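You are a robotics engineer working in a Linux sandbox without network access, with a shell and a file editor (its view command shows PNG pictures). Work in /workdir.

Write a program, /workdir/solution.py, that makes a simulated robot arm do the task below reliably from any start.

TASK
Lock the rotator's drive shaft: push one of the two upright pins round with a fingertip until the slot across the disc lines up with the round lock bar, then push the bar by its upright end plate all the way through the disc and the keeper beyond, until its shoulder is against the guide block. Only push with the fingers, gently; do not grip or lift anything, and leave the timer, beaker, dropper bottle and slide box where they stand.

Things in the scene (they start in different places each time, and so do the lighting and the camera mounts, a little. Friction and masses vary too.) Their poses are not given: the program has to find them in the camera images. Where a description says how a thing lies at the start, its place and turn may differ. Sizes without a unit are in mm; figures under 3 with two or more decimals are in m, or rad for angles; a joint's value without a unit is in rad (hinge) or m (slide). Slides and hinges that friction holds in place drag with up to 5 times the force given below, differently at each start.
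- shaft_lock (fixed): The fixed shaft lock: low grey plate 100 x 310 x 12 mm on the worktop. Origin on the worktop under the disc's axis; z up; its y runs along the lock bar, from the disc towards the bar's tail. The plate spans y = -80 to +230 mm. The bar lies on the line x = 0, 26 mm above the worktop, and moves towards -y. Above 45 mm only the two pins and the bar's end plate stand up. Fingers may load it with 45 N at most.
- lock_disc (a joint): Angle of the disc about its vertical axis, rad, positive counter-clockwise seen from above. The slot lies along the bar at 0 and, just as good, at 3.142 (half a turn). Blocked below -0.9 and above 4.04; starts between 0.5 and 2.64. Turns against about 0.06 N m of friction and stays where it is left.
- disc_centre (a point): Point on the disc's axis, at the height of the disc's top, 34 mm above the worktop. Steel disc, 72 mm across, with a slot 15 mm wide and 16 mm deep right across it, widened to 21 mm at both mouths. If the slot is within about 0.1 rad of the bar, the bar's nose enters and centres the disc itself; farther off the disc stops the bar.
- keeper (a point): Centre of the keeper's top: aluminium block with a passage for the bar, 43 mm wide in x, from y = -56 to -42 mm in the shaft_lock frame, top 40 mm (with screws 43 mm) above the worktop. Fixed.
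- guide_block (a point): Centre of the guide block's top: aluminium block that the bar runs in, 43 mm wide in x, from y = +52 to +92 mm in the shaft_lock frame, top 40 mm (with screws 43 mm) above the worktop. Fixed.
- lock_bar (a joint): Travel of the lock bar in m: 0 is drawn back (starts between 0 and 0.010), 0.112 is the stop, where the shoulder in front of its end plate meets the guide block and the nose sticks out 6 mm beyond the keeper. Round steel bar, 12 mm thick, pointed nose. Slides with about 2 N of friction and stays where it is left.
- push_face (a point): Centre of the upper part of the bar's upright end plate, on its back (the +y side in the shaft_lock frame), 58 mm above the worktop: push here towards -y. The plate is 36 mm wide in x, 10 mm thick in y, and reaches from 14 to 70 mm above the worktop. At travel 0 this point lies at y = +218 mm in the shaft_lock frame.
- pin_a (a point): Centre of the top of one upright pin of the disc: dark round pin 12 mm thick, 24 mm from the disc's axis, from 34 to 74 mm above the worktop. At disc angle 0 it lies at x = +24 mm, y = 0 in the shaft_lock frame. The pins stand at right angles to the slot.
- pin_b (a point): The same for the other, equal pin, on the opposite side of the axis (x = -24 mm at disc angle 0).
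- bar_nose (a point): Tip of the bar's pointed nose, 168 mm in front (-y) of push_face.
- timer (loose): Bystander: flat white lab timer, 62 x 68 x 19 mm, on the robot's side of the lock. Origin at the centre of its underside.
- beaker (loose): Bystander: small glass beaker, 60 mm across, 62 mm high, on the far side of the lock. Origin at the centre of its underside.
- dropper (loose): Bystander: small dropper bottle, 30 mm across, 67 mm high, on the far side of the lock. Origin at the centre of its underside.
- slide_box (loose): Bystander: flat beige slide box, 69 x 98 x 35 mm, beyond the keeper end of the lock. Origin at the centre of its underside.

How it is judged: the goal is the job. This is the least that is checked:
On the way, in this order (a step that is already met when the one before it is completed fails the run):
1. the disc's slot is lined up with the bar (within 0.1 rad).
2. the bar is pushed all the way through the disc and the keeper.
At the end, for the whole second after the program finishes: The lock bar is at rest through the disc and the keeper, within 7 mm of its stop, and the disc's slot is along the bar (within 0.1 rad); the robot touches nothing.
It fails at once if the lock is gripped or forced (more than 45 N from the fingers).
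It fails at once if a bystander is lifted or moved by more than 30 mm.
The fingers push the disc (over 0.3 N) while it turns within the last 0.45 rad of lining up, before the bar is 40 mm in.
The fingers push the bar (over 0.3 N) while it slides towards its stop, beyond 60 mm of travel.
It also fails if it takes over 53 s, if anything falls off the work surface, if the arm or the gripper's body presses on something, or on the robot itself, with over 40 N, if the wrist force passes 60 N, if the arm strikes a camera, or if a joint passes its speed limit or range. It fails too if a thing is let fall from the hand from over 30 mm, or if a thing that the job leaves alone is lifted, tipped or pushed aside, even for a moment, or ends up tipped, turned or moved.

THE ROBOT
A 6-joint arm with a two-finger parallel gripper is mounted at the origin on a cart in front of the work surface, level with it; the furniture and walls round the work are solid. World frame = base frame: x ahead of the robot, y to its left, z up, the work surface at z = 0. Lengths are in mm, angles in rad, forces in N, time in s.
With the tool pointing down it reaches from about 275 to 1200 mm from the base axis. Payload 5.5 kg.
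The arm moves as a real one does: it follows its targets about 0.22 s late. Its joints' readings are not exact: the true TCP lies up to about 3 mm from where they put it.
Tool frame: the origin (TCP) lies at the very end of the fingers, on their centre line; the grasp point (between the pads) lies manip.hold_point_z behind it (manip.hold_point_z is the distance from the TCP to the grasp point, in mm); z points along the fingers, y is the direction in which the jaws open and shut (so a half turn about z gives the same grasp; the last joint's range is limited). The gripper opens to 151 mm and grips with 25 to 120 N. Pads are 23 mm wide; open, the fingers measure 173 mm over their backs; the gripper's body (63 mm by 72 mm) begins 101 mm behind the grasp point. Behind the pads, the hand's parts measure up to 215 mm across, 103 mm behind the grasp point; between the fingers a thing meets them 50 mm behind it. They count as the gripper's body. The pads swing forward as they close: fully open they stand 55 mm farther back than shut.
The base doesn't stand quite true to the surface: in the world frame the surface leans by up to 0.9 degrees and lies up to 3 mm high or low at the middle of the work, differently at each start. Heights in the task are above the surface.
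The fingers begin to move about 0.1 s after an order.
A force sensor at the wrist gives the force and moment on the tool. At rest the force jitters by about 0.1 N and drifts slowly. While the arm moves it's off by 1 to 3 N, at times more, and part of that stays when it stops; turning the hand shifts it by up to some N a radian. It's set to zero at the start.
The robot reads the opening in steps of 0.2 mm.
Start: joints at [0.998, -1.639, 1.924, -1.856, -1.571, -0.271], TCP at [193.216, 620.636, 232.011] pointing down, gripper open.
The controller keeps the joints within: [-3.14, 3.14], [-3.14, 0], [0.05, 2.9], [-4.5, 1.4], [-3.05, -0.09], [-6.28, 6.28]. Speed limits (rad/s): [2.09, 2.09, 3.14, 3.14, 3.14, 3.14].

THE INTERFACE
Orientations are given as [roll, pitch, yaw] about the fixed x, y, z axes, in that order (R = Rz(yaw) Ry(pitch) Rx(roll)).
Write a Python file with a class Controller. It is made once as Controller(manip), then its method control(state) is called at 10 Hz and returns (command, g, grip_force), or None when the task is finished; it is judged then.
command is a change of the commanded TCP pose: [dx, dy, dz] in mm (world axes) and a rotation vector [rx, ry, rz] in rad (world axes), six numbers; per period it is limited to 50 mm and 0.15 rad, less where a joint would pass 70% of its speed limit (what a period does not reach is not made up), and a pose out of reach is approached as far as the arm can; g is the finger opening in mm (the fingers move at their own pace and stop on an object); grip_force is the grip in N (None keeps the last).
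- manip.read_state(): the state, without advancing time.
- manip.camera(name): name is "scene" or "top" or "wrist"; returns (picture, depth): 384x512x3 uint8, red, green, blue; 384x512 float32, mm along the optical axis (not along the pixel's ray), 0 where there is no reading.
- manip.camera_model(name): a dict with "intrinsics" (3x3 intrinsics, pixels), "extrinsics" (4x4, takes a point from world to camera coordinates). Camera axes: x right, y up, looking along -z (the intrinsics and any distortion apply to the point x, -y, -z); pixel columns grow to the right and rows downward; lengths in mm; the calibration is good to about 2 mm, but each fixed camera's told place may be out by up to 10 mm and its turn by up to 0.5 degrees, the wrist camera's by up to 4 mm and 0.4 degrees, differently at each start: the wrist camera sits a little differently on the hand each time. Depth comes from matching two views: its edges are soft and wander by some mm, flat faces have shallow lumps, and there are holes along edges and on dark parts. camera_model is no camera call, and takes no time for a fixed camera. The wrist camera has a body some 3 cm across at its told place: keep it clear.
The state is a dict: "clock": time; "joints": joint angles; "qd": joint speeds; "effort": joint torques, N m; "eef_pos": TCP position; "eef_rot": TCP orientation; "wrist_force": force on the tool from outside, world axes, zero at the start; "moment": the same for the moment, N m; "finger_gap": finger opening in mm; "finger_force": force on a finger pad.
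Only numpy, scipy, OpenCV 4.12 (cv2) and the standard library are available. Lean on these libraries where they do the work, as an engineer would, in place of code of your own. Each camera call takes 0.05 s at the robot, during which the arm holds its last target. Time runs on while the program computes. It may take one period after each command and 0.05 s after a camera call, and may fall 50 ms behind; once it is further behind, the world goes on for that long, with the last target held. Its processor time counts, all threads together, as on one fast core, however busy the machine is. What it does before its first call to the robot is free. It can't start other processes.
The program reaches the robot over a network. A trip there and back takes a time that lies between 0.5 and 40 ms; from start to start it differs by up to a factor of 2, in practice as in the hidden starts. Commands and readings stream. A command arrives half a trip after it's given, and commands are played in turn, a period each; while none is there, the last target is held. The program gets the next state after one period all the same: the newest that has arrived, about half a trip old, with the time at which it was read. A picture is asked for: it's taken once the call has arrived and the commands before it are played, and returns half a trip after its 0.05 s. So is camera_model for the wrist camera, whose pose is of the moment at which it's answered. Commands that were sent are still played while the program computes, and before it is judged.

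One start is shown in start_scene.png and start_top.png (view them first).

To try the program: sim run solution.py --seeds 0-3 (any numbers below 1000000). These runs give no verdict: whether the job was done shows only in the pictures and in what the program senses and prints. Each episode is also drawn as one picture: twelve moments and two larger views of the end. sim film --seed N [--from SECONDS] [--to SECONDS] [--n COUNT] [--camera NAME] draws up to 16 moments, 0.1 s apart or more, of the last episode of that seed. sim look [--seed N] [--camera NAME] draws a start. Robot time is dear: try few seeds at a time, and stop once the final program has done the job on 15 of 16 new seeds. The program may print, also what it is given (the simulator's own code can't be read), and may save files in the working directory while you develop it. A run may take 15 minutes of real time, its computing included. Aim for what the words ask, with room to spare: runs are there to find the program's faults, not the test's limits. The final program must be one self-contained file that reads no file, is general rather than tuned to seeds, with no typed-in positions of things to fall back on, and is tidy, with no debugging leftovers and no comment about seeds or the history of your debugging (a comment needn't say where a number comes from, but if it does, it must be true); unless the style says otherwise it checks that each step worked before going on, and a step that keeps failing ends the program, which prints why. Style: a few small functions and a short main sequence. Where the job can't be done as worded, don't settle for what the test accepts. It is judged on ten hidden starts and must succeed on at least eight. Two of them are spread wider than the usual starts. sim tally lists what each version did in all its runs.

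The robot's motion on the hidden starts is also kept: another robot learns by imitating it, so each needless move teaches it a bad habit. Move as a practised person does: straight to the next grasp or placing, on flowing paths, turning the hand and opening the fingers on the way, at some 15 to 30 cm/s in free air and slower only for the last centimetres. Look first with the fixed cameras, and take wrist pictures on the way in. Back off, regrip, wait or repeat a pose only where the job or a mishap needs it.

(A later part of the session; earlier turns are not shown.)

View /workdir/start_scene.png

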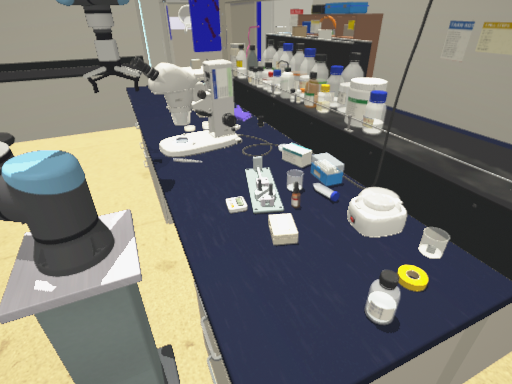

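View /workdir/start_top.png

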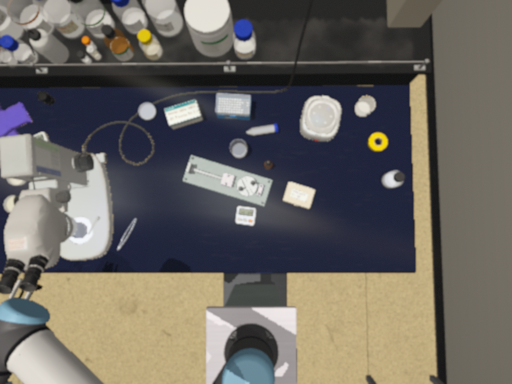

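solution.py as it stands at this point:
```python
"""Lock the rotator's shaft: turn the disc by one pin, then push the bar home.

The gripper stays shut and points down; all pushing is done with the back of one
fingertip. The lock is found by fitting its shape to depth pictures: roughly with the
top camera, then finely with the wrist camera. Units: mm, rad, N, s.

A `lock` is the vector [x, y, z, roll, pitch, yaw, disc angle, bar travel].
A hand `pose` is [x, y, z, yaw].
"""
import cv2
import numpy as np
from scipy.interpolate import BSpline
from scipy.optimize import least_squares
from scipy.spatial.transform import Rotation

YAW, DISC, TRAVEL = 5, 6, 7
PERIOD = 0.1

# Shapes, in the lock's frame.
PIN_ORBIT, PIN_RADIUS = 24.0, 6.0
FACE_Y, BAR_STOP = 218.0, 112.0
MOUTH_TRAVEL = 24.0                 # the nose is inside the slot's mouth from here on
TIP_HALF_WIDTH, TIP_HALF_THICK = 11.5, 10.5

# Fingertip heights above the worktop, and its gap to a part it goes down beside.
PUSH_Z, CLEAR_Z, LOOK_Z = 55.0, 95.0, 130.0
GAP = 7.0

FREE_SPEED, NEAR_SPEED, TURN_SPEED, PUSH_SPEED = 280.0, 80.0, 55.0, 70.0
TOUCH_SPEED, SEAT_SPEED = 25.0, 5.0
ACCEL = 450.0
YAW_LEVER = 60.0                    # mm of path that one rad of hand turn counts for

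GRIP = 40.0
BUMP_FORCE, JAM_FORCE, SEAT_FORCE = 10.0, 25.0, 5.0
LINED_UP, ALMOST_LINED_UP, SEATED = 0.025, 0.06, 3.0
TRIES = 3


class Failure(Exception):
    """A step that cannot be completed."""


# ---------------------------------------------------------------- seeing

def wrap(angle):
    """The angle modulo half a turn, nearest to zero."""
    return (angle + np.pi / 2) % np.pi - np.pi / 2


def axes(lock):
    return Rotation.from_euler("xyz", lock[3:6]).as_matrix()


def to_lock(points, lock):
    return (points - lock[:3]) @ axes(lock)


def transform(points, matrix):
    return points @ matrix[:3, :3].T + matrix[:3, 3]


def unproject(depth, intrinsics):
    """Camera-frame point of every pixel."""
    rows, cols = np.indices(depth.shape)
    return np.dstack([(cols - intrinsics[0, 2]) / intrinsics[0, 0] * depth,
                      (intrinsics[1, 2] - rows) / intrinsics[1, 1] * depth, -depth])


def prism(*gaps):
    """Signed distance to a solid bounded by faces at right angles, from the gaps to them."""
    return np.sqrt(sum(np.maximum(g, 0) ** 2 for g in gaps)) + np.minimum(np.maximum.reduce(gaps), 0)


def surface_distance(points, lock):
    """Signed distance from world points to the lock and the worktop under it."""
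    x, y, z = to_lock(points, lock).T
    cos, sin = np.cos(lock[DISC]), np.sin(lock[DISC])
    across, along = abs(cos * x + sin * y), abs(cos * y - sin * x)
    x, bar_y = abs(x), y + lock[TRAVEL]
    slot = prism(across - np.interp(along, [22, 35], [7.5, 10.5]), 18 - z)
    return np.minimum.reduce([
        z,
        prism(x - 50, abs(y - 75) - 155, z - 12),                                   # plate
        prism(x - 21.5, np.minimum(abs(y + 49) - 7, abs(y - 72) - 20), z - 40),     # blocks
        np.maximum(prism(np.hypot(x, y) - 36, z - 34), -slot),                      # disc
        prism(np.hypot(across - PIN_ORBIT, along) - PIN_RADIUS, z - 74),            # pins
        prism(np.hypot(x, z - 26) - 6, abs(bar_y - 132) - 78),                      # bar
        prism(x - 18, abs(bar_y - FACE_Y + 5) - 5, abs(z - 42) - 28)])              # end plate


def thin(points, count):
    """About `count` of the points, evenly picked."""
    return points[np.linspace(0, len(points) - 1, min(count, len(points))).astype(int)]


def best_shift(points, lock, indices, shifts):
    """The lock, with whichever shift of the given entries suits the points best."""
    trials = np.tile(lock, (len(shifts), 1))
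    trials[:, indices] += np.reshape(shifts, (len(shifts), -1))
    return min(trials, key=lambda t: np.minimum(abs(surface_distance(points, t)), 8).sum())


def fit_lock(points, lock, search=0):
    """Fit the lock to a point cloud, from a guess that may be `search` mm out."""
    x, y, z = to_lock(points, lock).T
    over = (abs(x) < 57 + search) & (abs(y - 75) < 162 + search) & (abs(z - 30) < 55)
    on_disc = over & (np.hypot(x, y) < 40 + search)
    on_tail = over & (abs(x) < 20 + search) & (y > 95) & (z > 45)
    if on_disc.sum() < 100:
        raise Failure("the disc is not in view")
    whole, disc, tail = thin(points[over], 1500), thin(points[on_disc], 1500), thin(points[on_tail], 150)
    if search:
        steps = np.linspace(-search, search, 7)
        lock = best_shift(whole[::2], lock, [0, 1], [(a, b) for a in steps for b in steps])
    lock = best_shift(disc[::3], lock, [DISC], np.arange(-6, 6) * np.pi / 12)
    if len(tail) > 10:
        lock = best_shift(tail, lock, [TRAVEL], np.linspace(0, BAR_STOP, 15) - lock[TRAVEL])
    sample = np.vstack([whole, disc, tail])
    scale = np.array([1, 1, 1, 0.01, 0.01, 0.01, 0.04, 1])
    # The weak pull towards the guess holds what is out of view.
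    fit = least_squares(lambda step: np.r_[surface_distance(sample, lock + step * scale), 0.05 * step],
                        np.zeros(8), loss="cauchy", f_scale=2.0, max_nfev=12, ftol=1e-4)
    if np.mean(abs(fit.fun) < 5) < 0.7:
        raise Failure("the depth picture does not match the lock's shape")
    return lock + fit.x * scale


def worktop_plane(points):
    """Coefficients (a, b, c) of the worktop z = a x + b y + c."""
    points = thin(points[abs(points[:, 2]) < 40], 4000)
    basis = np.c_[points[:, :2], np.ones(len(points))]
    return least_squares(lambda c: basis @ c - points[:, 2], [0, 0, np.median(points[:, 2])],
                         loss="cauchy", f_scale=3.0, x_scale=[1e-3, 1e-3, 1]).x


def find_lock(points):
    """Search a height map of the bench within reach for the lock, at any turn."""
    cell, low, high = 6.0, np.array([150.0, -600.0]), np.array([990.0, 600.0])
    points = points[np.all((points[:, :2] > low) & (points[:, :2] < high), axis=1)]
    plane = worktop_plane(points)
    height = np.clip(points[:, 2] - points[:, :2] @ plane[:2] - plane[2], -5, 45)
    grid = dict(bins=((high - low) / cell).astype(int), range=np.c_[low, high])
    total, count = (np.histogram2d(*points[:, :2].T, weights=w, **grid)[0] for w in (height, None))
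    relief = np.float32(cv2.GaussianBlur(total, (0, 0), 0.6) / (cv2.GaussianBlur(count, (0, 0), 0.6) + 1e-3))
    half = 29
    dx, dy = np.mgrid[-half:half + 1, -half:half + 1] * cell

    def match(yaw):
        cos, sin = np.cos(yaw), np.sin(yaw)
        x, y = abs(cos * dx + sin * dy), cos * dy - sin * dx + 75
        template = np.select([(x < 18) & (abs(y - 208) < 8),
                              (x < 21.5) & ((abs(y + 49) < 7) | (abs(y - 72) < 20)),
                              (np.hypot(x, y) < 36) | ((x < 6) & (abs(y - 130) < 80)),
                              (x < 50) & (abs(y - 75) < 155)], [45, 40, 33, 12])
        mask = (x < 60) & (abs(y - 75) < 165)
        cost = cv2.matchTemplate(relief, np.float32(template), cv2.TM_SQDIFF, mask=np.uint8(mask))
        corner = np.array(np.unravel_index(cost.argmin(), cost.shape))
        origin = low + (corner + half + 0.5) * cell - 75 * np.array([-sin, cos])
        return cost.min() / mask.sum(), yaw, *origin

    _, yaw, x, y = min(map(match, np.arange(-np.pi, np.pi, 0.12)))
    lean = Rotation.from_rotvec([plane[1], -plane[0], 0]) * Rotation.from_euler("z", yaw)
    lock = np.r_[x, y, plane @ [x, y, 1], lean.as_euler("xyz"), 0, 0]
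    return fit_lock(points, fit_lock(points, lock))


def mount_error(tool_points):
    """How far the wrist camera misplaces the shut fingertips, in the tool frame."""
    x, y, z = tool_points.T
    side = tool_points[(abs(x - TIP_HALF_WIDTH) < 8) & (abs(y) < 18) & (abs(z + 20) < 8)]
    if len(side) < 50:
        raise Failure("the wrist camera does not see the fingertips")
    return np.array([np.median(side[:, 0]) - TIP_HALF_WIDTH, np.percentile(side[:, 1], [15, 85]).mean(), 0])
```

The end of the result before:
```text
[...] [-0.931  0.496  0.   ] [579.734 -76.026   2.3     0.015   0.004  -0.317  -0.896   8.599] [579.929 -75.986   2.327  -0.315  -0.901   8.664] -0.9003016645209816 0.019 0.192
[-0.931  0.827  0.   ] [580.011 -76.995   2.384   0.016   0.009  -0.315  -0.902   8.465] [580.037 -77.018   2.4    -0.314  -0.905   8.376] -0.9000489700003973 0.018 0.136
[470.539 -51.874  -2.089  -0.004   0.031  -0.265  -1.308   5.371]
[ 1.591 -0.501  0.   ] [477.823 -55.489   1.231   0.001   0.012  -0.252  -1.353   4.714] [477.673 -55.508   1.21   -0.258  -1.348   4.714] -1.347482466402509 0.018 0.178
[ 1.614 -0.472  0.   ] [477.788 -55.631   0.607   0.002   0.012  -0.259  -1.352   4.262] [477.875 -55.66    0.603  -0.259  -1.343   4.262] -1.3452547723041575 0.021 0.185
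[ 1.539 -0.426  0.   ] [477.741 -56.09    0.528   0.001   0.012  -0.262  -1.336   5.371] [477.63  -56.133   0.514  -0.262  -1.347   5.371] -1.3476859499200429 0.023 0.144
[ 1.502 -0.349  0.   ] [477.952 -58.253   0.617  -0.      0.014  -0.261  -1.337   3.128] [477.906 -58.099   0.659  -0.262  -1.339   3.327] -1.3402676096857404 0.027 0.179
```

```bash
cd /workdir; cat >> solution.py <<'E'


# ---------------------------------------------------------------- planning

def hand_pose(lock, point, turn=0.0):
    """Fingertip at a point of the lock's frame, the back of a finger facing along the bar."""
    return np.r_[lock[:3] + axes(lock) @ point, wrap(lock[YAW]) + turn]


def pin_pose(lock, angle, side, z=PUSH_Z):
    """Fingertip against the pin that ends nearer the robot, were the disc at `angle`.

    `side` is +1 to push clockwise and -1 to push counter-clockwise.
    """
    pin = -np.sign(np.cos(lock[YAW]))
    point = [pin * PIN_ORBIT, pin * side * (PIN_RADIUS + TIP_HALF_THICK), z]
    return hand_pose(lock, Rotation.from_euler("z", angle).apply(point), angle)


def pin_arc(lock, start, stop, side):
    return [pin_pose(lock, angle, side) for angle in np.linspace(start, stop, 12)[1:]]


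def behind_pin(lock):
    """Hand angle and side from which to start pushing the disc the shorter way round."""
    side = np.copysign(1, lock[DISC])
    return lock[DISC] + side * GAP / PIN_ORBIT, side


def bar_pose(lock, travel, z=PUSH_Z):
    """Fingertip against the end plate, were the bar at `travel`."""
    return hand_pose(lock, [0, FACE_Y + TIP_HALF_THICK - travel, z])


def timed_path(guides, start_speed, speed, end_speed):
    """One pose per period along the smooth curve that the guide poses span."""
    degree = min(3, len(guides) - 1)
    knots = np.r_[[0] * degree, np.linspace(0, 1, len(guides) - degree + 1), [1] * degree]
    curve = BSpline(knots, np.array(guides), degree)(np.linspace(0, 1, 200))
    steps = np.linalg.norm(np.diff(curve, axis=0) * [1, 1, 1, YAW_LEVER], axis=1) + 1e-9
    done = np.cumsum(steps) - steps / 2
    rising = np.sqrt(start_speed ** 2 + 2 * ACCEL * done)
    falling = np.sqrt(end_speed ** 2 + 2 * ACCEL * (steps.sum() - done))
    times = np.r_[0, np.cumsum(steps / np.minimum(speed, np.minimum(rising, falling)))]
    ticks = np.linspace(0, times[-1], max(1, round(times[-1] / PERIOD)) + 1)[1:]
    return np.column_stack([np.interp(ticks, times, column) for column in curve.T])


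# ---------------------------------------------------------------- acting

class Controller:
    """The steps are generators that yield one command per period."""

    def __init__(self, manip):
        self.manip = manip
        self.state = manip.read_state()
        self.target = np.r_[self.state["eef_pos"], self.state["eef_rot"][2]]
        self.speed = 0.0
        tool = np.eye(4)
        tool[:3, :3] = Rotation.from_euler("xyz", self.state["eef_rot"]).as_matrix()
        tool[:3, 3] = self.state["eef_pos"]
        self.camera_to_tool = np.linalg.inv(manip.camera_model("wrist")["extrinsics"] @ tool)
        self.mount_error = None
        self.lock = None
        self.script = self.run()

    def control(self, state):
        self.state = state
        try:
            return next(self.script, None)
        except Failure as why:
            print("Stopped:", why)
            return None

    def run(self):
        self.look_from_top()
        yield from self.approach()
        yield from self.line_up_disc()
        yield from self.push_bar_home()
        print(f"Locked: slot {self.lock[DISC]:+.3f} rad off the bar, travel {self.lock[TRAVEL]:.1f} mm")

    def look_from_top(self):
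        model = self.manip.camera_model("top")
        depth = self.manip.camera("top")[1]
        points = unproject(depth, model["intrinsics"])[depth > 0]
        self.lock = find_lock(transform(points, np.linalg.inv(model["extrinsics"])))
        self.lock[DISC] = wrap(self.lock[DISC])

    def look_from_wrist(self, search=0):
        """Refit the lock; returns the hand's turn from the lock when the picture was taken."""
        model = self.manip.camera_model("wrist")
        depth = self.manip.camera("wrist")[1]
        tool_to_world = np.linalg.inv(self.camera_to_tool @ model["extrinsics"])
        points = transform(unproject(depth, model["intrinsics"]), self.camera_to_tool)
        if self.mount_error is None:
            self.mount_error = mount_error(points[depth > 0])
        points -= self.mount_error
        x, y, z = np.moveaxis(points, 2, 0)
        hand = (depth > 0) & ((z < -25) | ((abs(x) < 14) & (abs(y) < 12) & (z < 5)))
        scene = (depth > 0) & (cv2.dilate(np.uint8(hand), np.ones((7, 7))) == 0)
        self.lock = fit_lock(transform(points[scene], tool_to_world), self.lock, search)
        return wrap(np.arctan2(tool_to_world[1, 0], tool_to_world[0, 0]) - self.lock[YAW])

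    def step_to(self, pose):
        change, self.target = pose - self.target, pose
        return [*change[:3], 0, 0, change[3]], 0, GRIP

    def glide(self, guides, speed, end_speed=0.0, limit=BUMP_FORCE):
        """Follow a curve; give way and return False if the force changes by `limit`."""
        force = self.state["wrist_force"]
        for pose in timed_path([self.target, *guides], self.speed, speed, end_speed):
            if np.linalg.norm(self.state["wrist_force"] - force) > limit:
                self.speed = 0.0
                yield self.step_to(np.r_[self.state["eef_pos"], self.target[3]])
                return False
            yield self.step_to(pose)
        self.speed = end_speed
        return True

    def move(self, what, guides, speed, end_speed=0.0, limit=BUMP_FORCE):
        """A glide that must not meet resistance."""
        if not (yield from self.glide(guides, speed, end_speed, limit)):
            yield from self.glide([self.target + [0, 0, CLEAR_Z - PUSH_Z, 0]], NEAR_SPEED, limit=np.inf)
            raise Failure(f"met resistance while {what}")

    def catch_up(self):
        """Let the lagging arm reach its target."""
        for _ in range(3):
            yield self.step_to(self.target)

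    def approach(self):
        """Leave along the bench's edge, clear of its tall things, and look down at the disc."""
        above = pin_pose(self.lock, *behind_pin(self.lock), LOOK_Z)
        along_edge = self.target + [0, (above[1] - self.target[1]) / 2, 0, (above[3] - self.target[3]) / 3]
        yield from self.move("approaching", [along_edge, above + [0, 0, 90, 0], above], FREE_SPEED, 50)
        self.look_from_wrist(search=24)

    def line_up_disc(self):
        for _ in range(TRIES):
            yield from self.push_pin()
            if abs(self.lock[DISC]) < ALMOST_LINED_UP:
                return
            yield from self.move("leaving the pin", self.way_out, NEAR_SPEED)
        raise Failure(f"the slot stays {self.lock[DISC]:+.2f} rad off the bar")

    def push_pin(self):
        """Go down behind the pin and lead it round, the hand turning with the disc."""
        start, side = behind_pin(self.lock)
        angle = side * min(0.15, abs(self.lock[DISC]) / 2)
        descent = [pin_pose(self.lock, start, side, z) for z in (CLEAR_Z + 10, CLEAR_Z, 75, PUSH_Z)]
        yield from self.move("going down beside the pin", descent, NEAR_SPEED, TOUCH_SPEED)
        yield from self.move("turning the disc", pin_arc(self.lock, start, angle, side), TURN_SPEED, 15, JAM_FORCE)
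        # The rest of the turn is measured, along the same circle.
        circle = self.lock
        hand_angle = self.look_from_wrist()
        for _ in range(TRIES):
            goal = hand_angle - self.lock[DISC]
            yield from self.move("lining up the slot", pin_arc(circle, angle, goal, side), TOUCH_SPEED, 0, JAM_FORCE)
            yield from self.catch_up()
            angle, hand_angle = goal, self.look_from_wrist()
            if side * self.lock[DISC] < LINED_UP:
                break
        self.way_out = [pin_pose(circle, angle + side * 0.2, side, z) for z in (PUSH_Z + 2, 75, CLEAR_Z + 10)]

    def push_bar_home(self):
        travel = 0.0
        for _ in range(TRIES):
            yield from self.push_bar(travel)
            self.look_from_wrist()
            travel = self.lock[TRAVEL]
            if travel > BAR_STOP - SEATED:
                return
        raise Failure(f"the bar stays at {travel:.0f} of {BAR_STOP:.0f} mm")

    def push_bar(self, travel):
        """Swing over behind the end plate, push until the stop is felt, and lift off."""
        lock = self.lock
        descent = [bar_pose(lock, travel - GAP, z) for z in (CLEAR_Z + 20, CLEAR_Z, 75, PUSH_Z)]
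        yield from self.move("going behind the bar", self.way_out + descent, 200, TOUCH_SPEED, JAM_FORCE)
        yield from self.move("entering the slot", [bar_pose(lock, MOUTH_TRAVEL)], TOUCH_SPEED, TOUCH_SPEED, JAM_FORCE)
        yield from self.move("sliding the bar", [bar_pose(lock, BAR_STOP - 6)], PUSH_SPEED, SEAT_SPEED, JAM_FORCE)
        yield from self.glide([bar_pose(lock, BAR_STOP + 8)], SEAT_SPEED, 0, SEAT_FORCE)
        self.way_out = []
        yield from self.move("lifting off", [bar_pose(lock, BAR_STOP - GAP, z) for z in (PUSH_Z + 2, 75, CLEAR_Z + 15)], 120, 0, np.inf)
        yield from self.catch_up()
E
cat > dbg_tail.py <<'E'

import pickle, os
_C=Controller
class Controller(_C):
    def __init__(s,m):
        s.log=[];s.pics=[]
        class M:
            read_state=staticmethod(m.read_state)
            def camera_model(_,n):
                s.mod=m.camera_model(n);return s.mod
            def camera(_,n):
                r=m.camera(n);s.pics.append([n,r,s.mod]);return r
        super().__init__(M())
    def look_from_wrist(s,*a,**k):
        r=super().look_from_wrist(*a,**k)
        s.pics[-1]+=[s.lock.copy(),s.mount_error,s.camera_to_tool]
        print('%.1f'%s.state['clock'],np.round(s.lock,3).tolist(),'hand %.3f'%r); return r
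    def look_from_top(s):
        super().look_from_top(); print('top',np.round(s.lock,3).tolist())
    def control(s,st):
        s.log.append((st,s.target.copy()))
        r=super().control(st)
        if r is None:
            print('mount',s.mount_error)
            name='%d_%d'%(s.lock[0],s.lock[1]) if s.lock is not None else 'x'
            print(name)
            pickle.dump(dict(log=s.log,pics=s.pics,lock=s.lock),open('/workdir/r/%s.pkl'%name,'wb'))
        return r
E
cat > tr.py <<'E'
from solution import *
import pickle,sys
np.set_printoptions(precision=1,suppress=True,linewidth=200)
d=pickle.load(open(sys.argv[1],'rb'));L=d['lock']
for st,t in d['log']:
    if st['clock']>float(sys.argv[2]): print('%.2f'%st['clock'],to_lock(t[:3],L),to_lock(st['eef_pos'],L),'%.2f'%(st['eef_rot'][2]-L[5]),st['wrist_force']@axes(L),'%.1f %.1f'%(st['finger_gap'],st['finger_force']))
E
mkdir -p r; cat solution.py dbg_tail.py > dbg.py; sim run dbg.py --seeds 0; python3 tr.py r/*.pkl 3
```

```text
seed 0: ran (15.9 s, 0.12 s of it while the program computed)
  peaks (forces smoothed over 0.04 s; joint_speed as a share of its limit): {'wrist_N': 18.85, 'joint_speed': 0.33}
  printed:
    top [586.127, -75.947, 8.433, 0.01, 0.004, -0.325, -0.871, 8.426]
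    3.7 [579.277, -74.93, 3.088, 0.014, 0.003, -0.312, -0.904, 8.697] hand -1.127
    6.2 [579.56, -77.698, 2.428, 0.016, 0.007, -0.328, -0.306, 8.07] hand -0.290
    7.0 [579.944, -78.259, 2.449, 0.016, 0.009, -0.315, -0.043, 7.943] hand 0.011
    7.6 [580.058, -78.077, 2.419, 0.016, 0.008, -0.315, -0.006, 8.311] hand 0.053
    14.5 [578.977, -77.118, 1.289, 0.016, 0.009, -0.314, -0.001, 111.691] hand -0.001
    Locked: slot -0.001 rad off the bar, travel 111.7 mm
    mount [-0.9638682   0.20612019  0.        ]
    578_-77
seed 0 drawn, picture: /workdir/pics/film_12_0.png
1 run
3.09 [-68.1  69.3 188.6] [-123.3   99.5  199.8] -0.65 [0.3 0.5 0.6] 0.0 0.0
3.19 [-44.1  57.8 181.7] [-99.3  86.8 195.5] -0.74 [ 0.6 -1.8  0.7] 0.0 0.0
3.29 [-22.9  48.  173.5] [-75.4  74.6 190.2] -0.84 [ 1.1 -1.3 -0. ] 0.0 0.0
3.39 [ -6.3  40.6 164.2] [-52.3  63.2 183.7] -0.93 [ 0.3 -2.   0.6] 0.0 0.0
3.49 [  5.1  35.6 154.1] [-31.6  53.2 175.9] -1.01 [ 1.2 -0.8 -0.4] -0.0 0.0
3.59 [ 10.6  33.2 144.1] [-14.6  45.1 167. ] -1.07 [ 0.9 -1.4  0.2] -0.0 0.0
3.69 [ 11.7  32.7 137. ] [ -2.3  39.3 157.3] -1.12 [ 1.3 -2.2  0.1] -0.0 0.0
3.87 [ 10.4  32.3 130.4] [  8.   34.4 143.3] -1.16 [ 1.  -1.2 -0.5] -0.0 0.0
3.97 [  8.9  31.8 122.8] [  9.8  33.3 137.8] -1.17 [ 0.5 -1.3 -0. ] -0.0 0.0
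4.07 [  7.6  31.4 115.2] [  9.9  32.6 131.6] -1.17 [ 0.6 -1.4  0.8] 0.0 0.0
4.17 [  6.4  31.  107.6] [  9.1  32.  124.7] -1.18 [ 0.5 -1.9  0.1] -0.0 0.0
4.27 [ 5.7 30.8 99.9] [  8.   31.6 117.4] -1.18 [ 0.6 -1.6  0.3] -0.0 0.0
4.37 [ 5.6 30.7 92.1] [  7.   31.2 109.9] -1.19 [-0.2 -1.3 -0.3] 0.0 0.0
4.47 [ 5.7 30.7 84.4] [  6.3  30.9 102.2] -1.19 [ 0.1 -0.8 -0.4] 0.0 0.0
4.57 [ 5.7 30.7 76.7] [ 6.  30.8 94.6] -1.19 [ 0.6 -1.  -0.3] 0.0 0.0
4.67 [ 5.7 30.7 68.9] [ 5.9 30.8 86.8] -1.19 [ 0.5 -1.7 -0.3] 0.0 0.0
4.77 [ 5.8 30.7 61.3] [ 5.9 30.7 79.1] -1.19 [ 0.1 -2.   0.2] 0.0 0.0
4.87 [ 5.8 30.7 56.8] [ 5.9 30.7 71.5] -1.19 [ 0.6 -1.5  0. ] -0.0 0.0
4.97 [ 3.8 31.  56.7] [ 5.7 30.7 64.7] -1.19 [ 0.6 -1.2 -0.2] -0.0 0.0
5.07 [ 1.4 31.3 56.7] [ 5.1 30.8 60.4] -1.17 [ 0.8 -1.6 -1. ] -0.0 0.0
5.17 [-1.  31.3 56.7] [ 3.7 31.  58.3] -1.12 [ 0.4 -2.2 -0.7] 0.0 0.0
5.27 [-3.4 31.2 56.7] [ 1.8 31.1 57.4] -1.05 [ 1.1 -1.7 -0.1] 0.0 0.0
5.37 [-5.8 30.9 56.7] [-0.3 31.2 57. ] -0.98 [ 4.3 -0.4 -0.7] -0.0 1.9
5.47 [-8.2 30.4 56.7] [-2.2 31.2 57.1] -0.90 [ 5.9 -0.3 -3. ] -0.0 2.5
5.57 [-10.5  29.6  56.7] [-4.5 30.9 57.1] -0.82 [ 6.5 -0.9 -2.6] -0.0 2.4
5.67 [-12.8  28.7  56.7] [-6.8 30.4 57.1] -0.73 [ 7.4  0.1 -2. ] -0.0 2.3
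5.77 [-14.9  27.6  56.7] [-9.  29.8 57.1] -0.65 [ 7.3 -0.  -2. ] -0.0 2.3
5.87 [-17.   26.4  56.6] [-11.3  29.   57.1] -0.57 [ 7.2  0.2 -1.6] -0.0 2.3
5.97 [-18.9  24.9  56.6] [-13.4  27.9  57.1] -0.48 [ 7.3  1.4 -0.5] -0.0 2.3
6.07 [-20.8  23.3  56.6] [-15.5  26.8  57.1] -0.40 [ 6.3  2.1 -0.6] -0.0 2.2
6.17 [-22.   22.1  56.6] [-17.4  25.4  57.1] -0.32 [ 6.   1.8 -0.1] -0.0 2.2
6.35 [-22.6  21.4  56.6] [-20.2  23.3  57.1] -0.20 [5.2 2.5 0.7] -0.0 2.1
6.45 [-23.3  20.6  56.6] [-21.   22.6  57.1] -0.16 [5.1 3.  0.5] -0.0 2.1
6.55 [-23.9  19.8  56.6] [-21.7  21.9  57.1] -0.13 [4.8 2.5 0.7] -0.0 2.0
6.65 [-24.5  19.   56.6] [-22.4  21.1  57.1] -0.09 [5.3 3.2 0.9] -0.0 2.0
6.75 [-25.   18.3  56.6] [-23.   20.3  57.1] -0.06 [4.8 3.3 1.3] -0.0 2.0
6.85 [-25.   18.3  56.6] [-23.6  19.6  57.1] -0.02 [5.  3.5 1.7] -0.0 2.0
6.95 [-25.   18.3  56.6] [-24.   19.1  57.1] -0.00 [4.4 3.4 1.8] -0.0 2.0
7.05 [-25.   18.3  56.6] [-24.1  18.8  57.1] 0.01 [4.6 3.2 1.6] -0.0 1.9
7.23 [-25.3  17.9  56.6] [-24.3  18.7  57.1] 0.02 [4.5 3.8 1.6] -0.0 1.9
7.33 [-25.6  17.4  56.6] [-24.4  18.5  57.1] 0.02 [4.5 3.5 1.5] -0.0 1.9
7.43 [-25.6  17.4  56.6] [-24.6  18.2  57.1] 0.04 [4.3 3.7 1.8] -0.0 2.0
7.53 [-25.6  17.4  56.6] [-24.7  18.   57.1] 0.05 [4.3 3.8 1.8] -0.0 1.9
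7.63 [-25.6  17.4  56.6] [-24.8  17.8  57.1] 0.05 [4.3 3.7 1.9] -0.0 1.9
7.81 [-24.8  18.5  57.3] [-24.9  17.8  57.1] 0.05 [4.3 3.8 1.6] -0.0 1.9
7.91 [-23.1  20.8  60.9] [-24.9  18.   57.1] 0.04 [ 2.1  1.9 -0.3] -0.0 1.0
8.01 [-22.2  22.   72.1] [-24.6  18.8  58.3] -0.01 [ 0.5 -1.  -0.9] -0.0 0.0
8.11 [-22.   24.1  88.1] [-23.7  20.2  62.9] -0.06 [ 0.6 -0.8 -0.6] -0.0 0.0
8.21 [-20.3  40.1  98.8] [-22.8  22.   72.2] -0.10 [-0.5 -1.3 -0. ] 0.0 0.0
8.31 [-18.2  59.2 103.5] [-21.5  28.   83.5] -0.12 [ 0.6 -2.2  0.2] 0.0 0.0
8.41 [-16.   78.7 106.4] [-19.8  39.8  93.1] -0.12 [ 0.7 -1.7  0.9] 0.0 0.0
8.51 [-13.8  98.3 108.3] [-17.9  55.6  99.6] -0.12 [ 0.  -0.1  0.3] 0.0 0.0
8.61 [-11.6 118.  109.8] [-15.9  73.4 104. ] -0.11 [ 0.9 -1.7 -0.7] -0.0 0.0
8.71 [ -9.4 137.6 110.9] [-13.8  92.3 106.9] -0.10 [ 1.  -1.6  1. ] 0.0 0.0
8.81 [ -7.2 157.3 111.6] [-11.6 111.6 108.9] -0.08 [ 0.9 -0.5 -0.5] 0.0 0.0
8.91 [ -5.  177.1 111.8] [ -9.4 131.1 110.3] -0.07 [ 0.7 -1.3  0.3] -0.0 0.0
9.01 [ -2.8 196.8 111.5] [ -7.2 150.7 111.2] -0.06 [ 0.9 -0.7  0.8] 0.0 0.0
9.11 [ -0.6 216.4 109.8] [ -5.  170.4 111.6] -0.04 [ 0.1 -1.1  0.2] -0.0 0.0
9.21 [  1.4 233.8 101.9] [ -2.8 190.1 111.1] -0.03 [ 0.3 -1.6 -0.4] -0.0 0.0
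9.31 [  1.5 234.9  84. ] [ -0.6 208.9 108.2] -0.02 [ 0.8 -0.1  0.7] -0.0 0.0
9.41 [  1.5 234.9  70.4] [  0.9 222.4 100. ] -0.01 [0.5 0.4 1.8] -0.0 0.0
9.51 [  1.5 234.9  61.2] [  1.4 229.4  87.8] -0.00 [ 0.3  0.1 -0.2] -0.0 0.0
9.61 [  1.5 234.9  56.3] [  1.5 232.5  75.9] -0.00 [ 1.8 -0.2  0.5] -0.0 0.0
9.71 [  1.5 232.3  56.3] [  1.4 233.8  66.5] -0.00 [ 0.5 -0.4 -1. ] -0.0 0.0
9.81 [  1.5 229.7  56.3] [  1.4 233.6  60.9] -0.00 [ 0.7 -0.4 -0.5] -0.0 0.0
9.91 [  1.5 227.1  56.3] [  1.4 232.2  58.3] -0.00 [ 0.5 -0.3 -0.3] -0.0 0.0
10.01 [  1.5 224.6  56.3] [  1.4 230.2  57.1] -0.00 [ 0.3 -0.4 -0.5] -0.0 0.0
10.11 [  1.5 222.   56.3] [  1.5 227.8  56.7] -0.00 [ 0.7 -0.5  0. ] 0.0 0.0
10.21 [  1.5 219.4  56.3] [  1.5 225.3  56.5] -0.00 [ 0.3 -0.4 -0.2] 0.0 0.0
10.31 [  1.5 216.8  56.3] [  1.5 222.8  56.4] -0.00 [ 0.8 -0.8 -0. ] 0.0 0.0
10.41 [  1.5 214.2  56.3] [  1.5 220.7  56.4] -0.00 [ 1.1  8.2 -2.3] -0.0 4.2
10.51 [  1.5 211.6  56.3] [  1.5 218.4  56.4] -0.00 [ 1.5  7.8 -1.7] -0.0 4.2
10.61 [  1.5 209.1  56.3] [  1.5 215.8  56.4] -0.00 [ 1.6  7.7 -1.6] -0.0 4.2
10.71 [  1.5 206.5  56.3] [  1.5 213.3  56.5] -0.00 [ 1.5  7.7 -0.9] -0.0 4.2
10.81 [  1.5 203.9  56.3] [  1.6 210.7  56.5] -0.00 [ 1.3  7.5 -0.8] -0.0 4.2
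10.91 [  1.5 199.3  56.3] [  1.6 208.1  56.5] -0.00 [ 1.8  8.1 -0.8] -0.0 4.2
11.01 [  1.5 192.5  56.3] [  1.6 204.9  56.5] -0.00 [ 1.4  8.2 -0.5] -0.0 4.2
11.11 [  1.5 185.7  56.3] [  1.6 200.3  56.5] -0.00 [ 1.3  7.8 -0.1] -0.0 4.3
11.21 [  1.4 178.9  56.3] [  1.7 194.6  56.6] -0.00 [0.6 8.6 0.6] -0.0 4.3
11.31 [  1.4 172.1  56.3] [  1.7 188.3  56.6] -0.00 [0.9 7.7 1.8] -0.0 4.3
11.41 [  1.4 165.2  56.3] [  1.8 181.7  56.7] -0.00 [1.3 7.6 1.8] -0.0 4.3
11.51 [  1.4 158.4  56.3] [  1.8 175.   56.7] -0.00 [0.8 8.1 2.5] -0.0 4.3
11.61 [  1.4 151.6  56.3] [  1.9 168.2  56.8] -0.00 [0.4 7.8 4. ] -0.0 4.3
11.71 [  1.4 144.8  56.3] [  1.9 161.4  56.8] -0.00 [0.6 7.9 4.8] -0.0 4.3
11.81 [  1.4 138.   56.3] [  2.  154.6  56.9] -0.00 [0.3 7.9 5.5] -0.0 4.3
11.91 [  1.4 131.2  56.3] [  2.  147.8  56.9] -0.00 [0.9 8.2 6.5] -0.0 4.3
12.01 [  1.4 124.8  56.3] [  2.1 141.   56.9] -0.00 [0.4 7.7 6.4] -0.0 4.3
12.11 [  1.4 121.9  56.2] [  2.1 134.4  57. ] -0.00 [0.5 7.8 7.6] -0.0 4.3
12.21 [  1.4 121.4  56.2] [  2.2 128.9  57. ] -0.00 [0.5 7.3 8.4] -0.0 4.2
12.31 [  1.4 120.9  56.2] [  2.2 125.4  57. ] -0.00 [0.6 7.7 8.2] -0.0 4.2
12.41 [  1.4 120.4  56.2] [  2.2 123.5  57.1] -0.00 [0.3 7.9 8.1] -0.0 4.2
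12.51 [  1.4 119.9  56.2] [  2.2 122.3  57.1] -0.00 [0.7 8.2 8.2] -0.0 4.2
12.61 [  1.4 119.4  56.2] [  2.2 121.6  57.1] -0.00 [0.7 8.1 8.4] -0.0 4.2
12.71 [  1.4 118.9  56.2] [  2.2 121.   57.1] -0.00 [0.9 7.9 8.4] -0.0 4.2
12.81 [  1.4 118.4  56.2] [  2.2 120.4  57.1] -0.00 [0.8 8.3 8.5] -0.0 4.2
12.91 [  1.4 117.9  56.2] [  2.2 119.9  57.1] -0.00 [0.9 7.9 8.5] -0.0 4.2
13.01 [  1.4 117.4  56.2] [  2.2 119.4  57.1] -0.00 [1.  7.8 8.6] -0.0 4.2
13.11 [  1.4 116.9  56.2] [  2.2 118.9  57.1] -0.00 [0.9 8.1 8.6] 0.0 4.2
13.21 [  1.4 116.4  56.2] [  2.2 118.4  57.1] -0.00 [0.9 7.9 8.7] 0.0 4.2
13.31 [  1.4 115.9  56.2] [  2.2 118.   57.1] -0.00 [ 0.9 10.4  8.4] 0.0 5.5
13.41 [  1.4 115.4  56.2] [  2.2 117.8  57.1] -0.00 [ 1.1 14.2  8. ] 0.0 7.4
13.51 [  2.2 117.8  57.1] [  2.2 117.7  57.1] -0.00 [ 1.1 17.3  7.4] 0.0 8.9
13.61 [  1.9 119.7  58.7] [  2.3 118.   57.2] -0.00 [ 1.1 12.8  4. ] 0.0 6.6
13.71 [  1.6 121.7  65.6] [  2.  118.4  57.6] -0.00 [ 2.7  2.9 -3.3] -0.0 1.8
13.81 [  1.4 122.5  76.9] [  1.6 119.4  60.1] -0.00 [ 0.4 -0.9 -0.5] -0.0 0.0
13.91 [  1.4 122.8  89. ] [  1.5 120.8  66.2] -0.00 [ 0.5 -0.9 -0.5] -0.0 0.0
14.01 [  1.4 122.9 100.6] [  1.5 121.8  75.3] -0.00 [ 0.5 -0.7  0.2] 0.0 0.0
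14.11 [  1.4 122.9 108.2] [  1.6 122.4  85.9] -0.00 [ 0.7 -0.3  0.6] -0.0 0.0
14.21 [  1.4 122.8 111.3] [  1.7 122.7  95.9] -0.00 [ 1.  -0.3  0.6] 0.0 0.0
14.31 [  1.4 122.8 111.3] [  1.7 122.8 103.4] -0.00 [ 0.5 -0.3  0.8] 0.0 0.0
14.41 [  1.4 122.8 111.3] [  1.6 122.8 107.8] -0.00 [ 1.  -0.7  0.4] 0.0 0.0
14.51 [  1.4 122.8 111.3] [  1.5 122.9 109.8] -0.00 [ 0.7 -0.5  0.5] 0.0 0.0
```

View /workdir/pics/film_12_0.png

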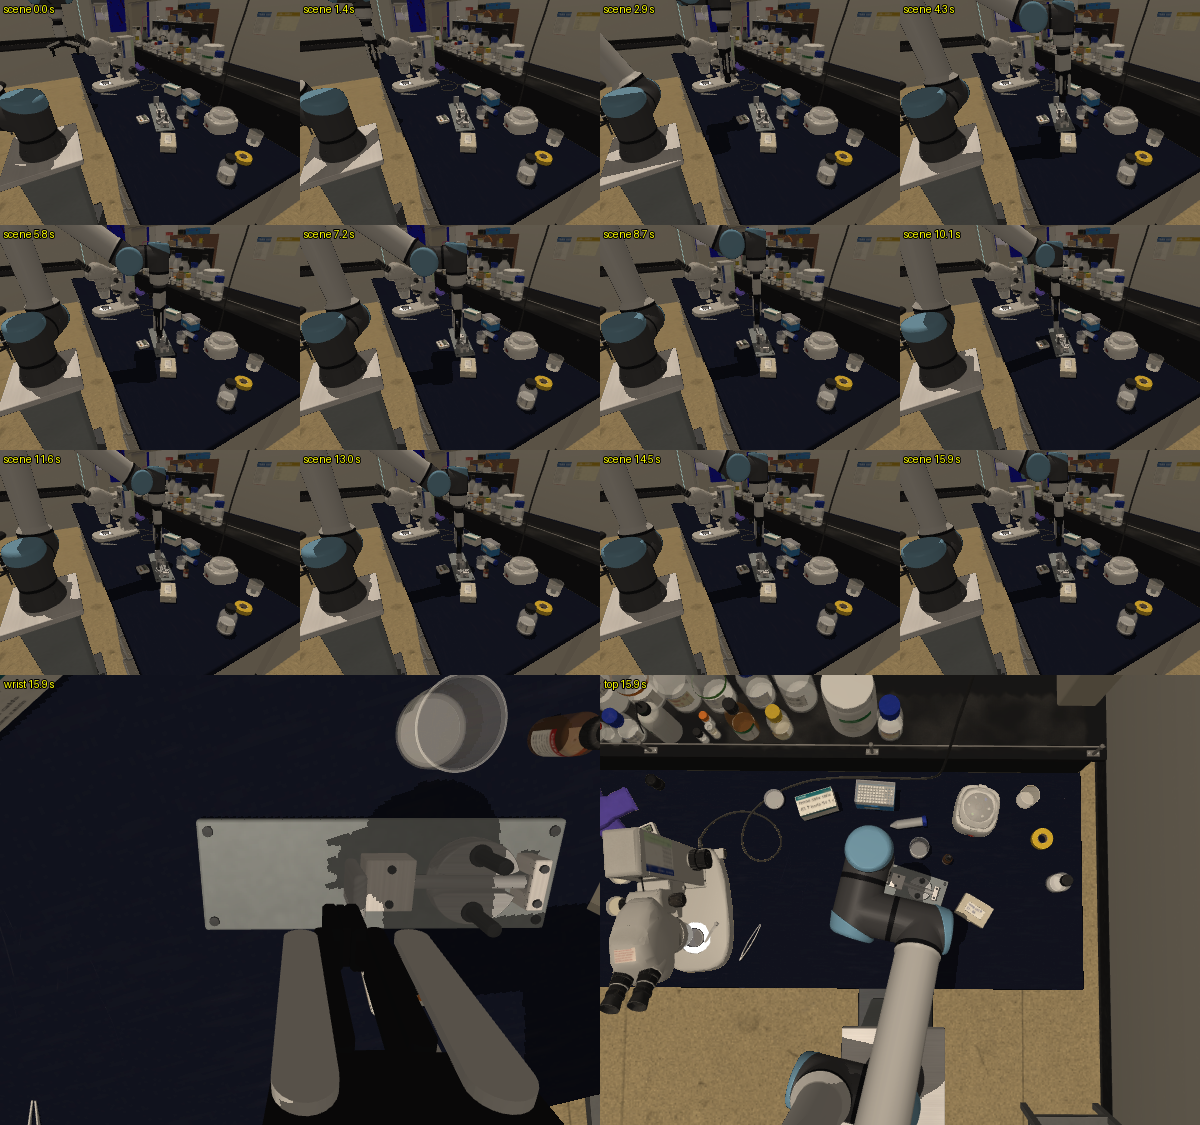

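```bash
cd /workdir; cat > clr.py <<'E'
from solution import *
import pickle
from scipy.spatial import cKDTree
np.set_printoptions(precision=0,suppress=True,linewidth=200)
P=[]
for k in range(8):
    d=pickle.load(open(f'data/s{k}.pkl','rb'))
    (im,dep),m=d['top']
    p=transform(unproject(dep,m['intrinsics'])[dep>0],np.linalg.inv(m['extrinsics']))
    p=p[(p[:,0]>255)&(p[:,1]>450)&(p[:,1]<720)&(p[:,2]>100)&(p[:,2]<475)&(p[:,0]<760)]
    P.append(p); q=p[p[:,0]<330]; print(np.percentile(q,[1,50,99],axis=0).ravel())
P=np.vstack(P);T=cKDTree(P)
s=np.array([193.2,620.6,232,1.269])
for name,f in (('old',lambda a:[s+[0,(a[1]-s[1])/2,0,(a[3]-s[3])/3]]),('new',lambda a:[s+[0,-150,0,0],s+[0,-300,0,(a[3]-s[3])/4]])):
  for a in ([650,120,130,-2.3],[650,120,130,0],[650,120,130,2.3],[400,-200,130,-2.3]):
    a=np.array(a,float);path=timed_path([s,*f(a),a+[0,0,90,0],a],0,280,50)
    R=Rotation.from_euler('xyz',np.c_[np.full(len(path),np.pi),0*path[:,0],path[:,3]])
    dist=lambda v:T.query(path[:,:3]+R.apply(v),k=10)[0][:,-1]
    print(name,a,'cam',dist([93,-23.5,-224]).min().round(),'axis',min(dist([0,0,-z]).min() for z in range(0,300,20)).round(),'start',dist([0,0,-210])[0].round(),len(path),np.hypot(*path[:,:2].T).min().round())
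E
python3 clr.py
```

```text
[258. 540. 249. 307. 601. 406. 329. 656. 428.]
[258. 553. 232. 304. 597. 393. 329. 646. 417.]
[258. 536. 227. 300. 598. 384. 330. 654. 408.]
[260. 542. 276. 304. 605. 401. 329. 659. 424.]
[257. 547. 272. 305. 586. 386. 330. 655. 411.]
[259. 541. 291. 302. 602. 391. 329. 688. 416.]
[258. 538. 209. 304. 598. 396. 329. 656. 420.]
[258. 537. 268. 302. 563. 388. 329. 659. 416.]
old [650. 120. 130.  -2.] cam 32.0 axis 59.0 start 89.0 32 488.0
old [650. 120. 130.   0.] cam 38.0 axis 60.0 start 89.0 31 488.0
old [650. 120. 130.   2.] cam 59.0 axis 60.0 start 89.0 31 488.0
old [ 400. -200.  130.   -2.] cam 52.0 axis 64.0 start 89.0 37 300.0
new [650. 120. 130.  -2.] cam 58.0 axis 64.0 start 89.0 34 433.0
new [650. 120. 130.   0.] cam 66.0 axis 64.0 start 89.0 33 433.0
new [650. 120. 130.   2.] cam 80.0 axis 64.0 start 89.0 33 433.0
new [ 400. -200.  130.   -2.] cam 64.0 axis 64.0 start 89.0 37 304.0
```

```bash
cd /workdir; python3 - <<'E'
s=open('solution.py').read()
head=s[:s.index('# ---------------------------------------------------------------- acting')]
head=head.replace('''BUMP_FORCE, JAM_FORCE, SEAT_FORCE = 10.0, 25.0, 5.0
LINED_UP, ALMOST_LINED_UP, SEATED = 0.025, 0.06, 3.0
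TRIES = 3
''','''BUMP_FORCE, JAM_FORCE, SEAT_FORCE = 12.0, 25.0, 5.0
ARM_STIFFNESS = 10.0                # N/mm at the fingertip

SLOT_AIM, SLOT_TOLERANCE = 0.035, 0.06
BAR_TOLERANCE = 2.5
TRIES = 3
''').replace("PERIOD = 0.1\n","PERIOD, CAMERA_TIME = 0.1, 0.05\n").replace('''    """A step that cannot be completed."""
''','''    """The job cannot be completed."""


class Blocked(Failure):
    """A move met more force than it should."""
''')
head=head.replace('''def bar_pose(''','''def pushed_angle(lock, tip, side):
    """The disc angle for which `pin_pose` puts the fingertip at the bearing of `tip`."""
    (x0, y0, _), (x1, y1, _) = to_lock(np.array([pin_pose(lock, 0, side)[:3], tip]), lock)
    return np.arctan2(x0 * y1 - y0 * x1, x0 * x1 + y0 * y1)


def bar_pose(''').replace('''def unproject(''','''def tool_frame(state):
    frame = np.eye(4)
    frame[:3, :3] = Rotation.from_euler("xyz", state["eef_rot"]).as_matrix()
    frame[:3, 3] = state["eef_pos"]
    return frame


def unproject(''')
tail='''# ---------------------------------------------------------------- acting

class Controller:
    """The steps are generators that yield one command per period."""

    def __init__(self, manip):
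        self.manip = manip
        self.state = manip.read_state()
        self.target = np.r_[self.state["eef_pos"], self.state["eef_rot"][2]]
        self.speed = 0.0
        self.wrist = manip.camera_model("wrist")
        self.camera_to_tool = np.linalg.inv(self.wrist["extrinsics"] @ tool_frame(self.state))
        self.mount_error = None
        self.lock = None
        self.travel = 0.0       # the bar is known to be at least this far in
        self.way_out = []       # guide poses that lead off the pin, to open the next move with
        self.script = self.run()

    def control(self, state):
        self.state = state
        try:
            return next(self.script, None)
        except Failure as why:
            print("Stopped:", why)
            return None

    def run(self):
        self.look_from_top()
        yield from self.approach()
        yield from self.attempt(self.turn_disc, "line up the slot")
        yield from self.attempt(self.push_bar, "push the bar home")
        print("Locked:", self.summary())

    def summary(self):
        return f"slot {self.lock[DISC]:+.3f} rad off the bar, bar {self.lock[TRAVEL]:.1f} mm in"

    def attempt(self, step, what):
        """Repeat a step until it reports success."""
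        for _ in range(TRIES):
            try:
                if (yield from step()):
                    return
            except Blocked as why:
                print(f"Trying to {what}: {why}")
                yield from self.move([self.target + [0, 0, CLEAR_Z - PUSH_Z, 0]], NEAR_SPEED, limit=np.inf)
                yield from self.catch_up()
                self.look_from_wrist()
        yield from self.move([*self.way_out, self.target + [0, 0, CLEAR_Z - PUSH_Z, 0]], NEAR_SPEED, limit=np.inf)
        raise Failure(f"could not {what} ({self.summary()})")

    def look_from_top(self):
        model = self.manip.camera_model("top")
        depth = self.manip.camera("top")[1]
        points = unproject(depth, model["intrinsics"])[depth > 0]
        self.lock = find_lock(transform(points, np.linalg.inv(model["extrinsics"])))

    def look_from_wrist(self, search=0):
        """Refit the lock; returns where the fingertip was when the picture was taken."""
        before = self.state
        depth = self.manip.camera("wrist")[1]
        after = self.manip.read_state()
        late = CAMERA_TIME / max(after["clock"] - before["clock"], CAMERA_TIME)
        tool = late * tool_frame(before) + (1 - late) * tool_frame(after)
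        points = transform(unproject(depth, self.wrist["intrinsics"]), self.camera_to_tool)
        if self.mount_error is None:
            self.mount_error = mount_error(points[depth > 0])
        points -= self.mount_error
        x, y, z = np.moveaxis(points, 2, 0)
        hand = (depth > 0) & ((z < -25) | ((abs(x) < 14) & (abs(y) < 12) & (z < 5)))
        scene = (depth > 0) & (cv2.dilate(np.uint8(hand), np.ones((7, 7))) == 0)
        self.lock = fit_lock(transform(points[scene], tool), self.lock, search)
        return tool[:3, 3]

    def step_to(self, pose):
        change, self.target = pose - self.target, pose
        return [*change[:3], 0, 0, change[3]], 0, GRIP

    def move(self, guides, speed, end_speed=0.0, limit=JAM_FORCE):
        """Follow a curve; give way and raise Blocked if the force changes by `limit`."""
        force = self.state["wrist_force"]
        path = timed_path([self.target, *guides], self.speed, speed, end_speed)
        self.speed, self.way_out = 0.0, []
        for pose in path:
            felt = np.linalg.norm(self.state["wrist_force"] - force)
            if felt > limit:
                yield self.step_to(np.r_[self.state["eef_pos"], self.target[3]])
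                raise Blocked(f"the hand met {felt:.0f} N")
            yield self.step_to(pose)
        self.speed = end_speed

    def catch_up(self):
        """Let the lagging arm reach its target."""
        for _ in range(3):
            yield self.step_to(self.target)

    def approach(self):
        """Leave along the bench's edge, turning only once past its tall things; look at the disc."""
        above = pin_pose(self.lock, *behind_pin(self.lock), LOOK_Z)
        ahead, _, _, turn = above - self.target
        along_edge = self.target + [[-20, -170, 0, 0], [ahead / 4, -340, 0, turn / 4]]
        yield from self.move([*along_edge, above + [0, 0, 90, 0], above], FREE_SPEED, 50)
        self.look_from_wrist(search=24)

    def turn_disc(self):
        """Go down behind a pin and lead it round, the hand turning with the disc."""
        start, side = behind_pin(self.lock)
        descent = [pin_pose(self.lock, start, side, z) for z in (CLEAR_Z + 10, CLEAR_Z, 75, PUSH_Z)]
        yield from self.move(self.way_out + descent, NEAR_SPEED, TOUCH_SPEED, BUMP_FORCE)
        free_force = self.state["wrist_force"]
        angle = side * min(0.15, abs(self.lock[DISC]) / 2)
        yield from self.move(pin_arc(self.lock, start, angle, side), TURN_SPEED, 15)
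        # The last of the turn is set by what the wrist camera sees.
        tip = self.look_from_wrist()
        for _ in range(TRIES):
            load = (self.state["wrist_force"] - free_force) @ tool_frame(self.state)[:3, 1]
            give = abs(load) / ARM_STIFFNESS / PIN_ORBIT
            goal = pushed_angle(self.lock, tip, side) - self.lock[DISC] - side * give
            yield from self.move(pin_arc(self.lock, angle, goal, side), TOUCH_SPEED)
            yield from self.catch_up()
            angle, tip = goal, self.look_from_wrist()
            if side * self.lock[DISC] < SLOT_AIM:
                break
        self.way_out = [pin_pose(self.lock, angle + side * GAP / PIN_ORBIT, side, z)
                        for z in (PUSH_Z + 2, 75, CLEAR_Z + 15)]
        return abs(self.lock[DISC]) < SLOT_TOLERANCE

    def push_bar(self):
        """Swing over behind the end plate, push until the stop is felt, lift off and check."""
        lock = self.lock
        descent = [bar_pose(lock, self.travel - GAP, z) for z in (CLEAR_Z + 20, CLEAR_Z, 75, PUSH_Z)]
        yield from self.move(self.way_out + descent, HOP_SPEED, TOUCH_SPEED)
        yield from self.move([bar_pose(lock, max(MOUTH_TRAVEL, self.travel))], TOUCH_SPEED, TOUCH_SPEED)
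        yield from self.move([bar_pose(lock, BAR_STOP - 5)], PUSH_SPEED, SEAT_SPEED)
        with suppress(Blocked):
            yield from self.move([bar_pose(lock, BAR_STOP + 8)], SEAT_SPEED, limit=SEAT_FORCE)
        back = axes(lock)[:, 1] * GAP
        lift = [self.target + [*back[:2], z - PUSH_Z, 0] for z in (PUSH_Z + 2, 75, CLEAR_Z + 15)]
        yield from self.move(lift, HOP_SPEED, limit=np.inf)
        yield from self.catch_up()
        self.look_from_wrist()
        self.travel = min(self.lock[TRAVEL], BAR_STOP - GAP)
        return self.lock[TRAVEL] > BAR_STOP - BAR_TOLERANCE
'''
head=head.replace('import cv2\n','from contextlib import suppress\n\nimport cv2\n')
head=head.replace('FREE_SPEED, NEAR_SPEED, TURN_SPEED, PUSH_SPEED = 280.0, 80.0, 55.0, 70.0\nTOUCH_SPEED, SEAT_SPEED = 25.0, 5.0','FREE_SPEED, HOP_SPEED, NEAR_SPEED = 280.0, 200.0, 80.0\nPUSH_SPEED, TURN_SPEED, TOUCH_SPEED, SEAT_SPEED = 70.0, 55.0, 25.0, 5.0')
head=head.replace('''    return fit_lock(points, fit_lock(points, lock))
''','''    lock = fit_lock(points, fit_lock(points, lock))
    lock[DISC] = wrap(lock[DISC])
    return lock
''')
open('solution.py','w').write(head+tail)
s=open('dbg_tail.py').read()
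s=s.replace("'hand %.3f'%r","'tip',np.round(to_lock(r,s.lock),1)")
open('dbg_tail.py','w').write(s)
s=open('clr.py').read()
s=s.replace("('old',lambda a:[s+[0,(a[1]-s[1])/2,0,(a[3]-s[3])/3]])","('cur',lambda a:[s+[-20,-170,0,0],s+[(a[0]-s[0])/4,-340,0,(a[3]-s[3])/4]])")
open('clr.py','w').write(s)
E
python3 clr.py | grep cur; rm r/*; cat solution.py dbg_tail.py > dbg.py; sim run dbg.py --seeds 2-5
```

```text
cur [650. 120. 130.  -2.] cam 58.0 axis 66.0 start 90.0 34 445.0
cur [650. 120. 130.   0.] cam 65.0 axis 66.0 start 90.0 33 445.0
cur [650. 120. 130.   2.] cam 74.0 axis 66.0 start 90.0 32 445.0
cur [ 400. -200.  130.   -2.] cam 68.0 axis 66.0 start 90.0 38 317.0
seed 2: ran (16.04 s, 0.39 s of it while the program computed)
  peaks (forces smoothed over 0.04 s; joint_speed as a share of its limit): {'wrist_N': 17.65, 'joint_speed': 0.33}
  printed:
    top [593.146, -142.564, 1.523, 0.012, -0.006, 0.048, -1.337, 5.507]
    4.0 [583.239, -143.179, -2.178, 0.014, 0.003, 0.049, -1.361, 7.836] tip [ 21.   32.1 155. ]
    7.2 [584.875, -146.739, -2.367, 0.01, -0.001, 0.05, -0.366, 7.008] tip [-17.7  26.3  56. ]
    8.2 [585.937, -147.301, -2.205, 0.01, -0.003, 0.05, 0.032, 6.848] tip [-25.3  17.5  54.9]
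    14.6 [584.427, -146.527, -2.226, 0.01, -0.001, 0.051, 0.034, 112.125] tip [  2.1 125.9 108.8]
    Locked: slot +0.034 rad off the bar, bar 112.1 mm in
    mount [-1.89911047  0.04058379  0.        ]
    584_-146
seed 3: ran (14.96 s, 0.32 s of it while the program computed)
  peaks (forces smoothed over 0.04 s; joint_speed as a share of its limit): {'wrist_N': 20.99, 'joint_speed': 0.37}
  printed:
    top [461.577, -26.46, -1.119, -0.006, -0.003, 0.294, 0.648, 3.18]
    3.5 [462.735, -18.814, -0.575, 0.005, -0.012, 0.28, 0.69, 4.249] tip [ -4.1 -26.1 151.8]
    5.7 [462.081, -19.152, -0.936, 0.007, -0.012, 0.291, 0.346, 4.679] tip [-17.4 -22.8  55.6]
    6.8 [461.735, -19.278, -0.955, 0.007, -0.013, 0.285, 0.027, 4.671] tip [-23.9 -16.2  55.5]
    13.5 [459.894, -18.731, -1.723, 0.007, -0.012, 0.286, 0.029, 112.018] tip [  3.3 124.5 109.9]
    Locked: slot +0.029 rad off the bar, bar 112.0 mm in
    mount [ 1.65906893 -0.47509412  0.        ]
    459_-18
seed 4: ran (15.43 s, 0.28 s of it while the program computed)
  peaks (forces smoothed over 0.04 s; joint_speed as a share of its limit): {'wrist_N': 17.85, 'joint_speed': 0.35}
  printed:
    top [471.019, -51.295, -2.458, -0.0, 0.025, -0.264, -1.315, 4.721]
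    3.6 [477.858, -54.954, 0.653, 0.001, 0.012, -0.263, -1.342, 2.984] tip [  5.2  30.9 148.2]
    6.6 [477.524, -57.919, 0.47, 0.0, 0.013, -0.261, -0.357, 12.766] tip [-17.3  25.9  55.7]
    7.4 [478.051, -58.549, 0.615, -0.0, 0.014, -0.259, 0.019, 3.261] tip [-24.5  17.6  55. ]
    14.1 [477.064, -57.544, -0.002, -0.001, 0.014, -0.26, 0.033, 112.044] tip [  1.1 124.8 110.1]
    Locked: slot +0.033 rad off the bar, bar 112.0 mm in
    mount [ 1.74848718 -0.38388641  0.        ]
    477_-57
seed 5: ran (14.51 s, 0.27 s of it while the program computed)
  peaks (forces smoothed over 0.04 s; joint_speed as a share of its limit): {'wrist_N': 17.33, 'joint_speed': 0.36}
  printed:
    top [449.997, 44.582, -4.808, 0.009, -0.009, 0.258, 0.57, 4.667]
    3.3 [453.058, 42.345, 0.04, 0.017, -0.003, 0.254, 0.621, 6.191] tip [ -8.6 -17.3 147.3]
    5.3 [452.129, 41.645, -0.515, 0.016, -0.003, 0.258, 0.371, 7.07] tip [-16.7 -22.9  55.8]
    6.3 [451.289, 41.551, -0.492, 0.016, -0.001, 0.255, 0.029, 3.842] tip [-23.6 -16.1  55.6]
    13.1 [449.537, 41.639, -0.758, 0.015, -0.001, 0.259, 0.016, 111.796] tip [  3.2 125.5 109.4]
    Locked: slot +0.016 rad off the bar, bar 111.8 mm in
    mount [3.98522998 0.45775079 0.        ]
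    449_41
seed 2 drawn, picture: /workdir/pics/film_16_2.png
seed 3 drawn, picture: /workdir/pics/film_16_3.png
seed 4 drawn, picture: /workdir/pics/film_16_4.png
seed 5 drawn, picture: /workdir/pics/film_16_5.png
4 run
```

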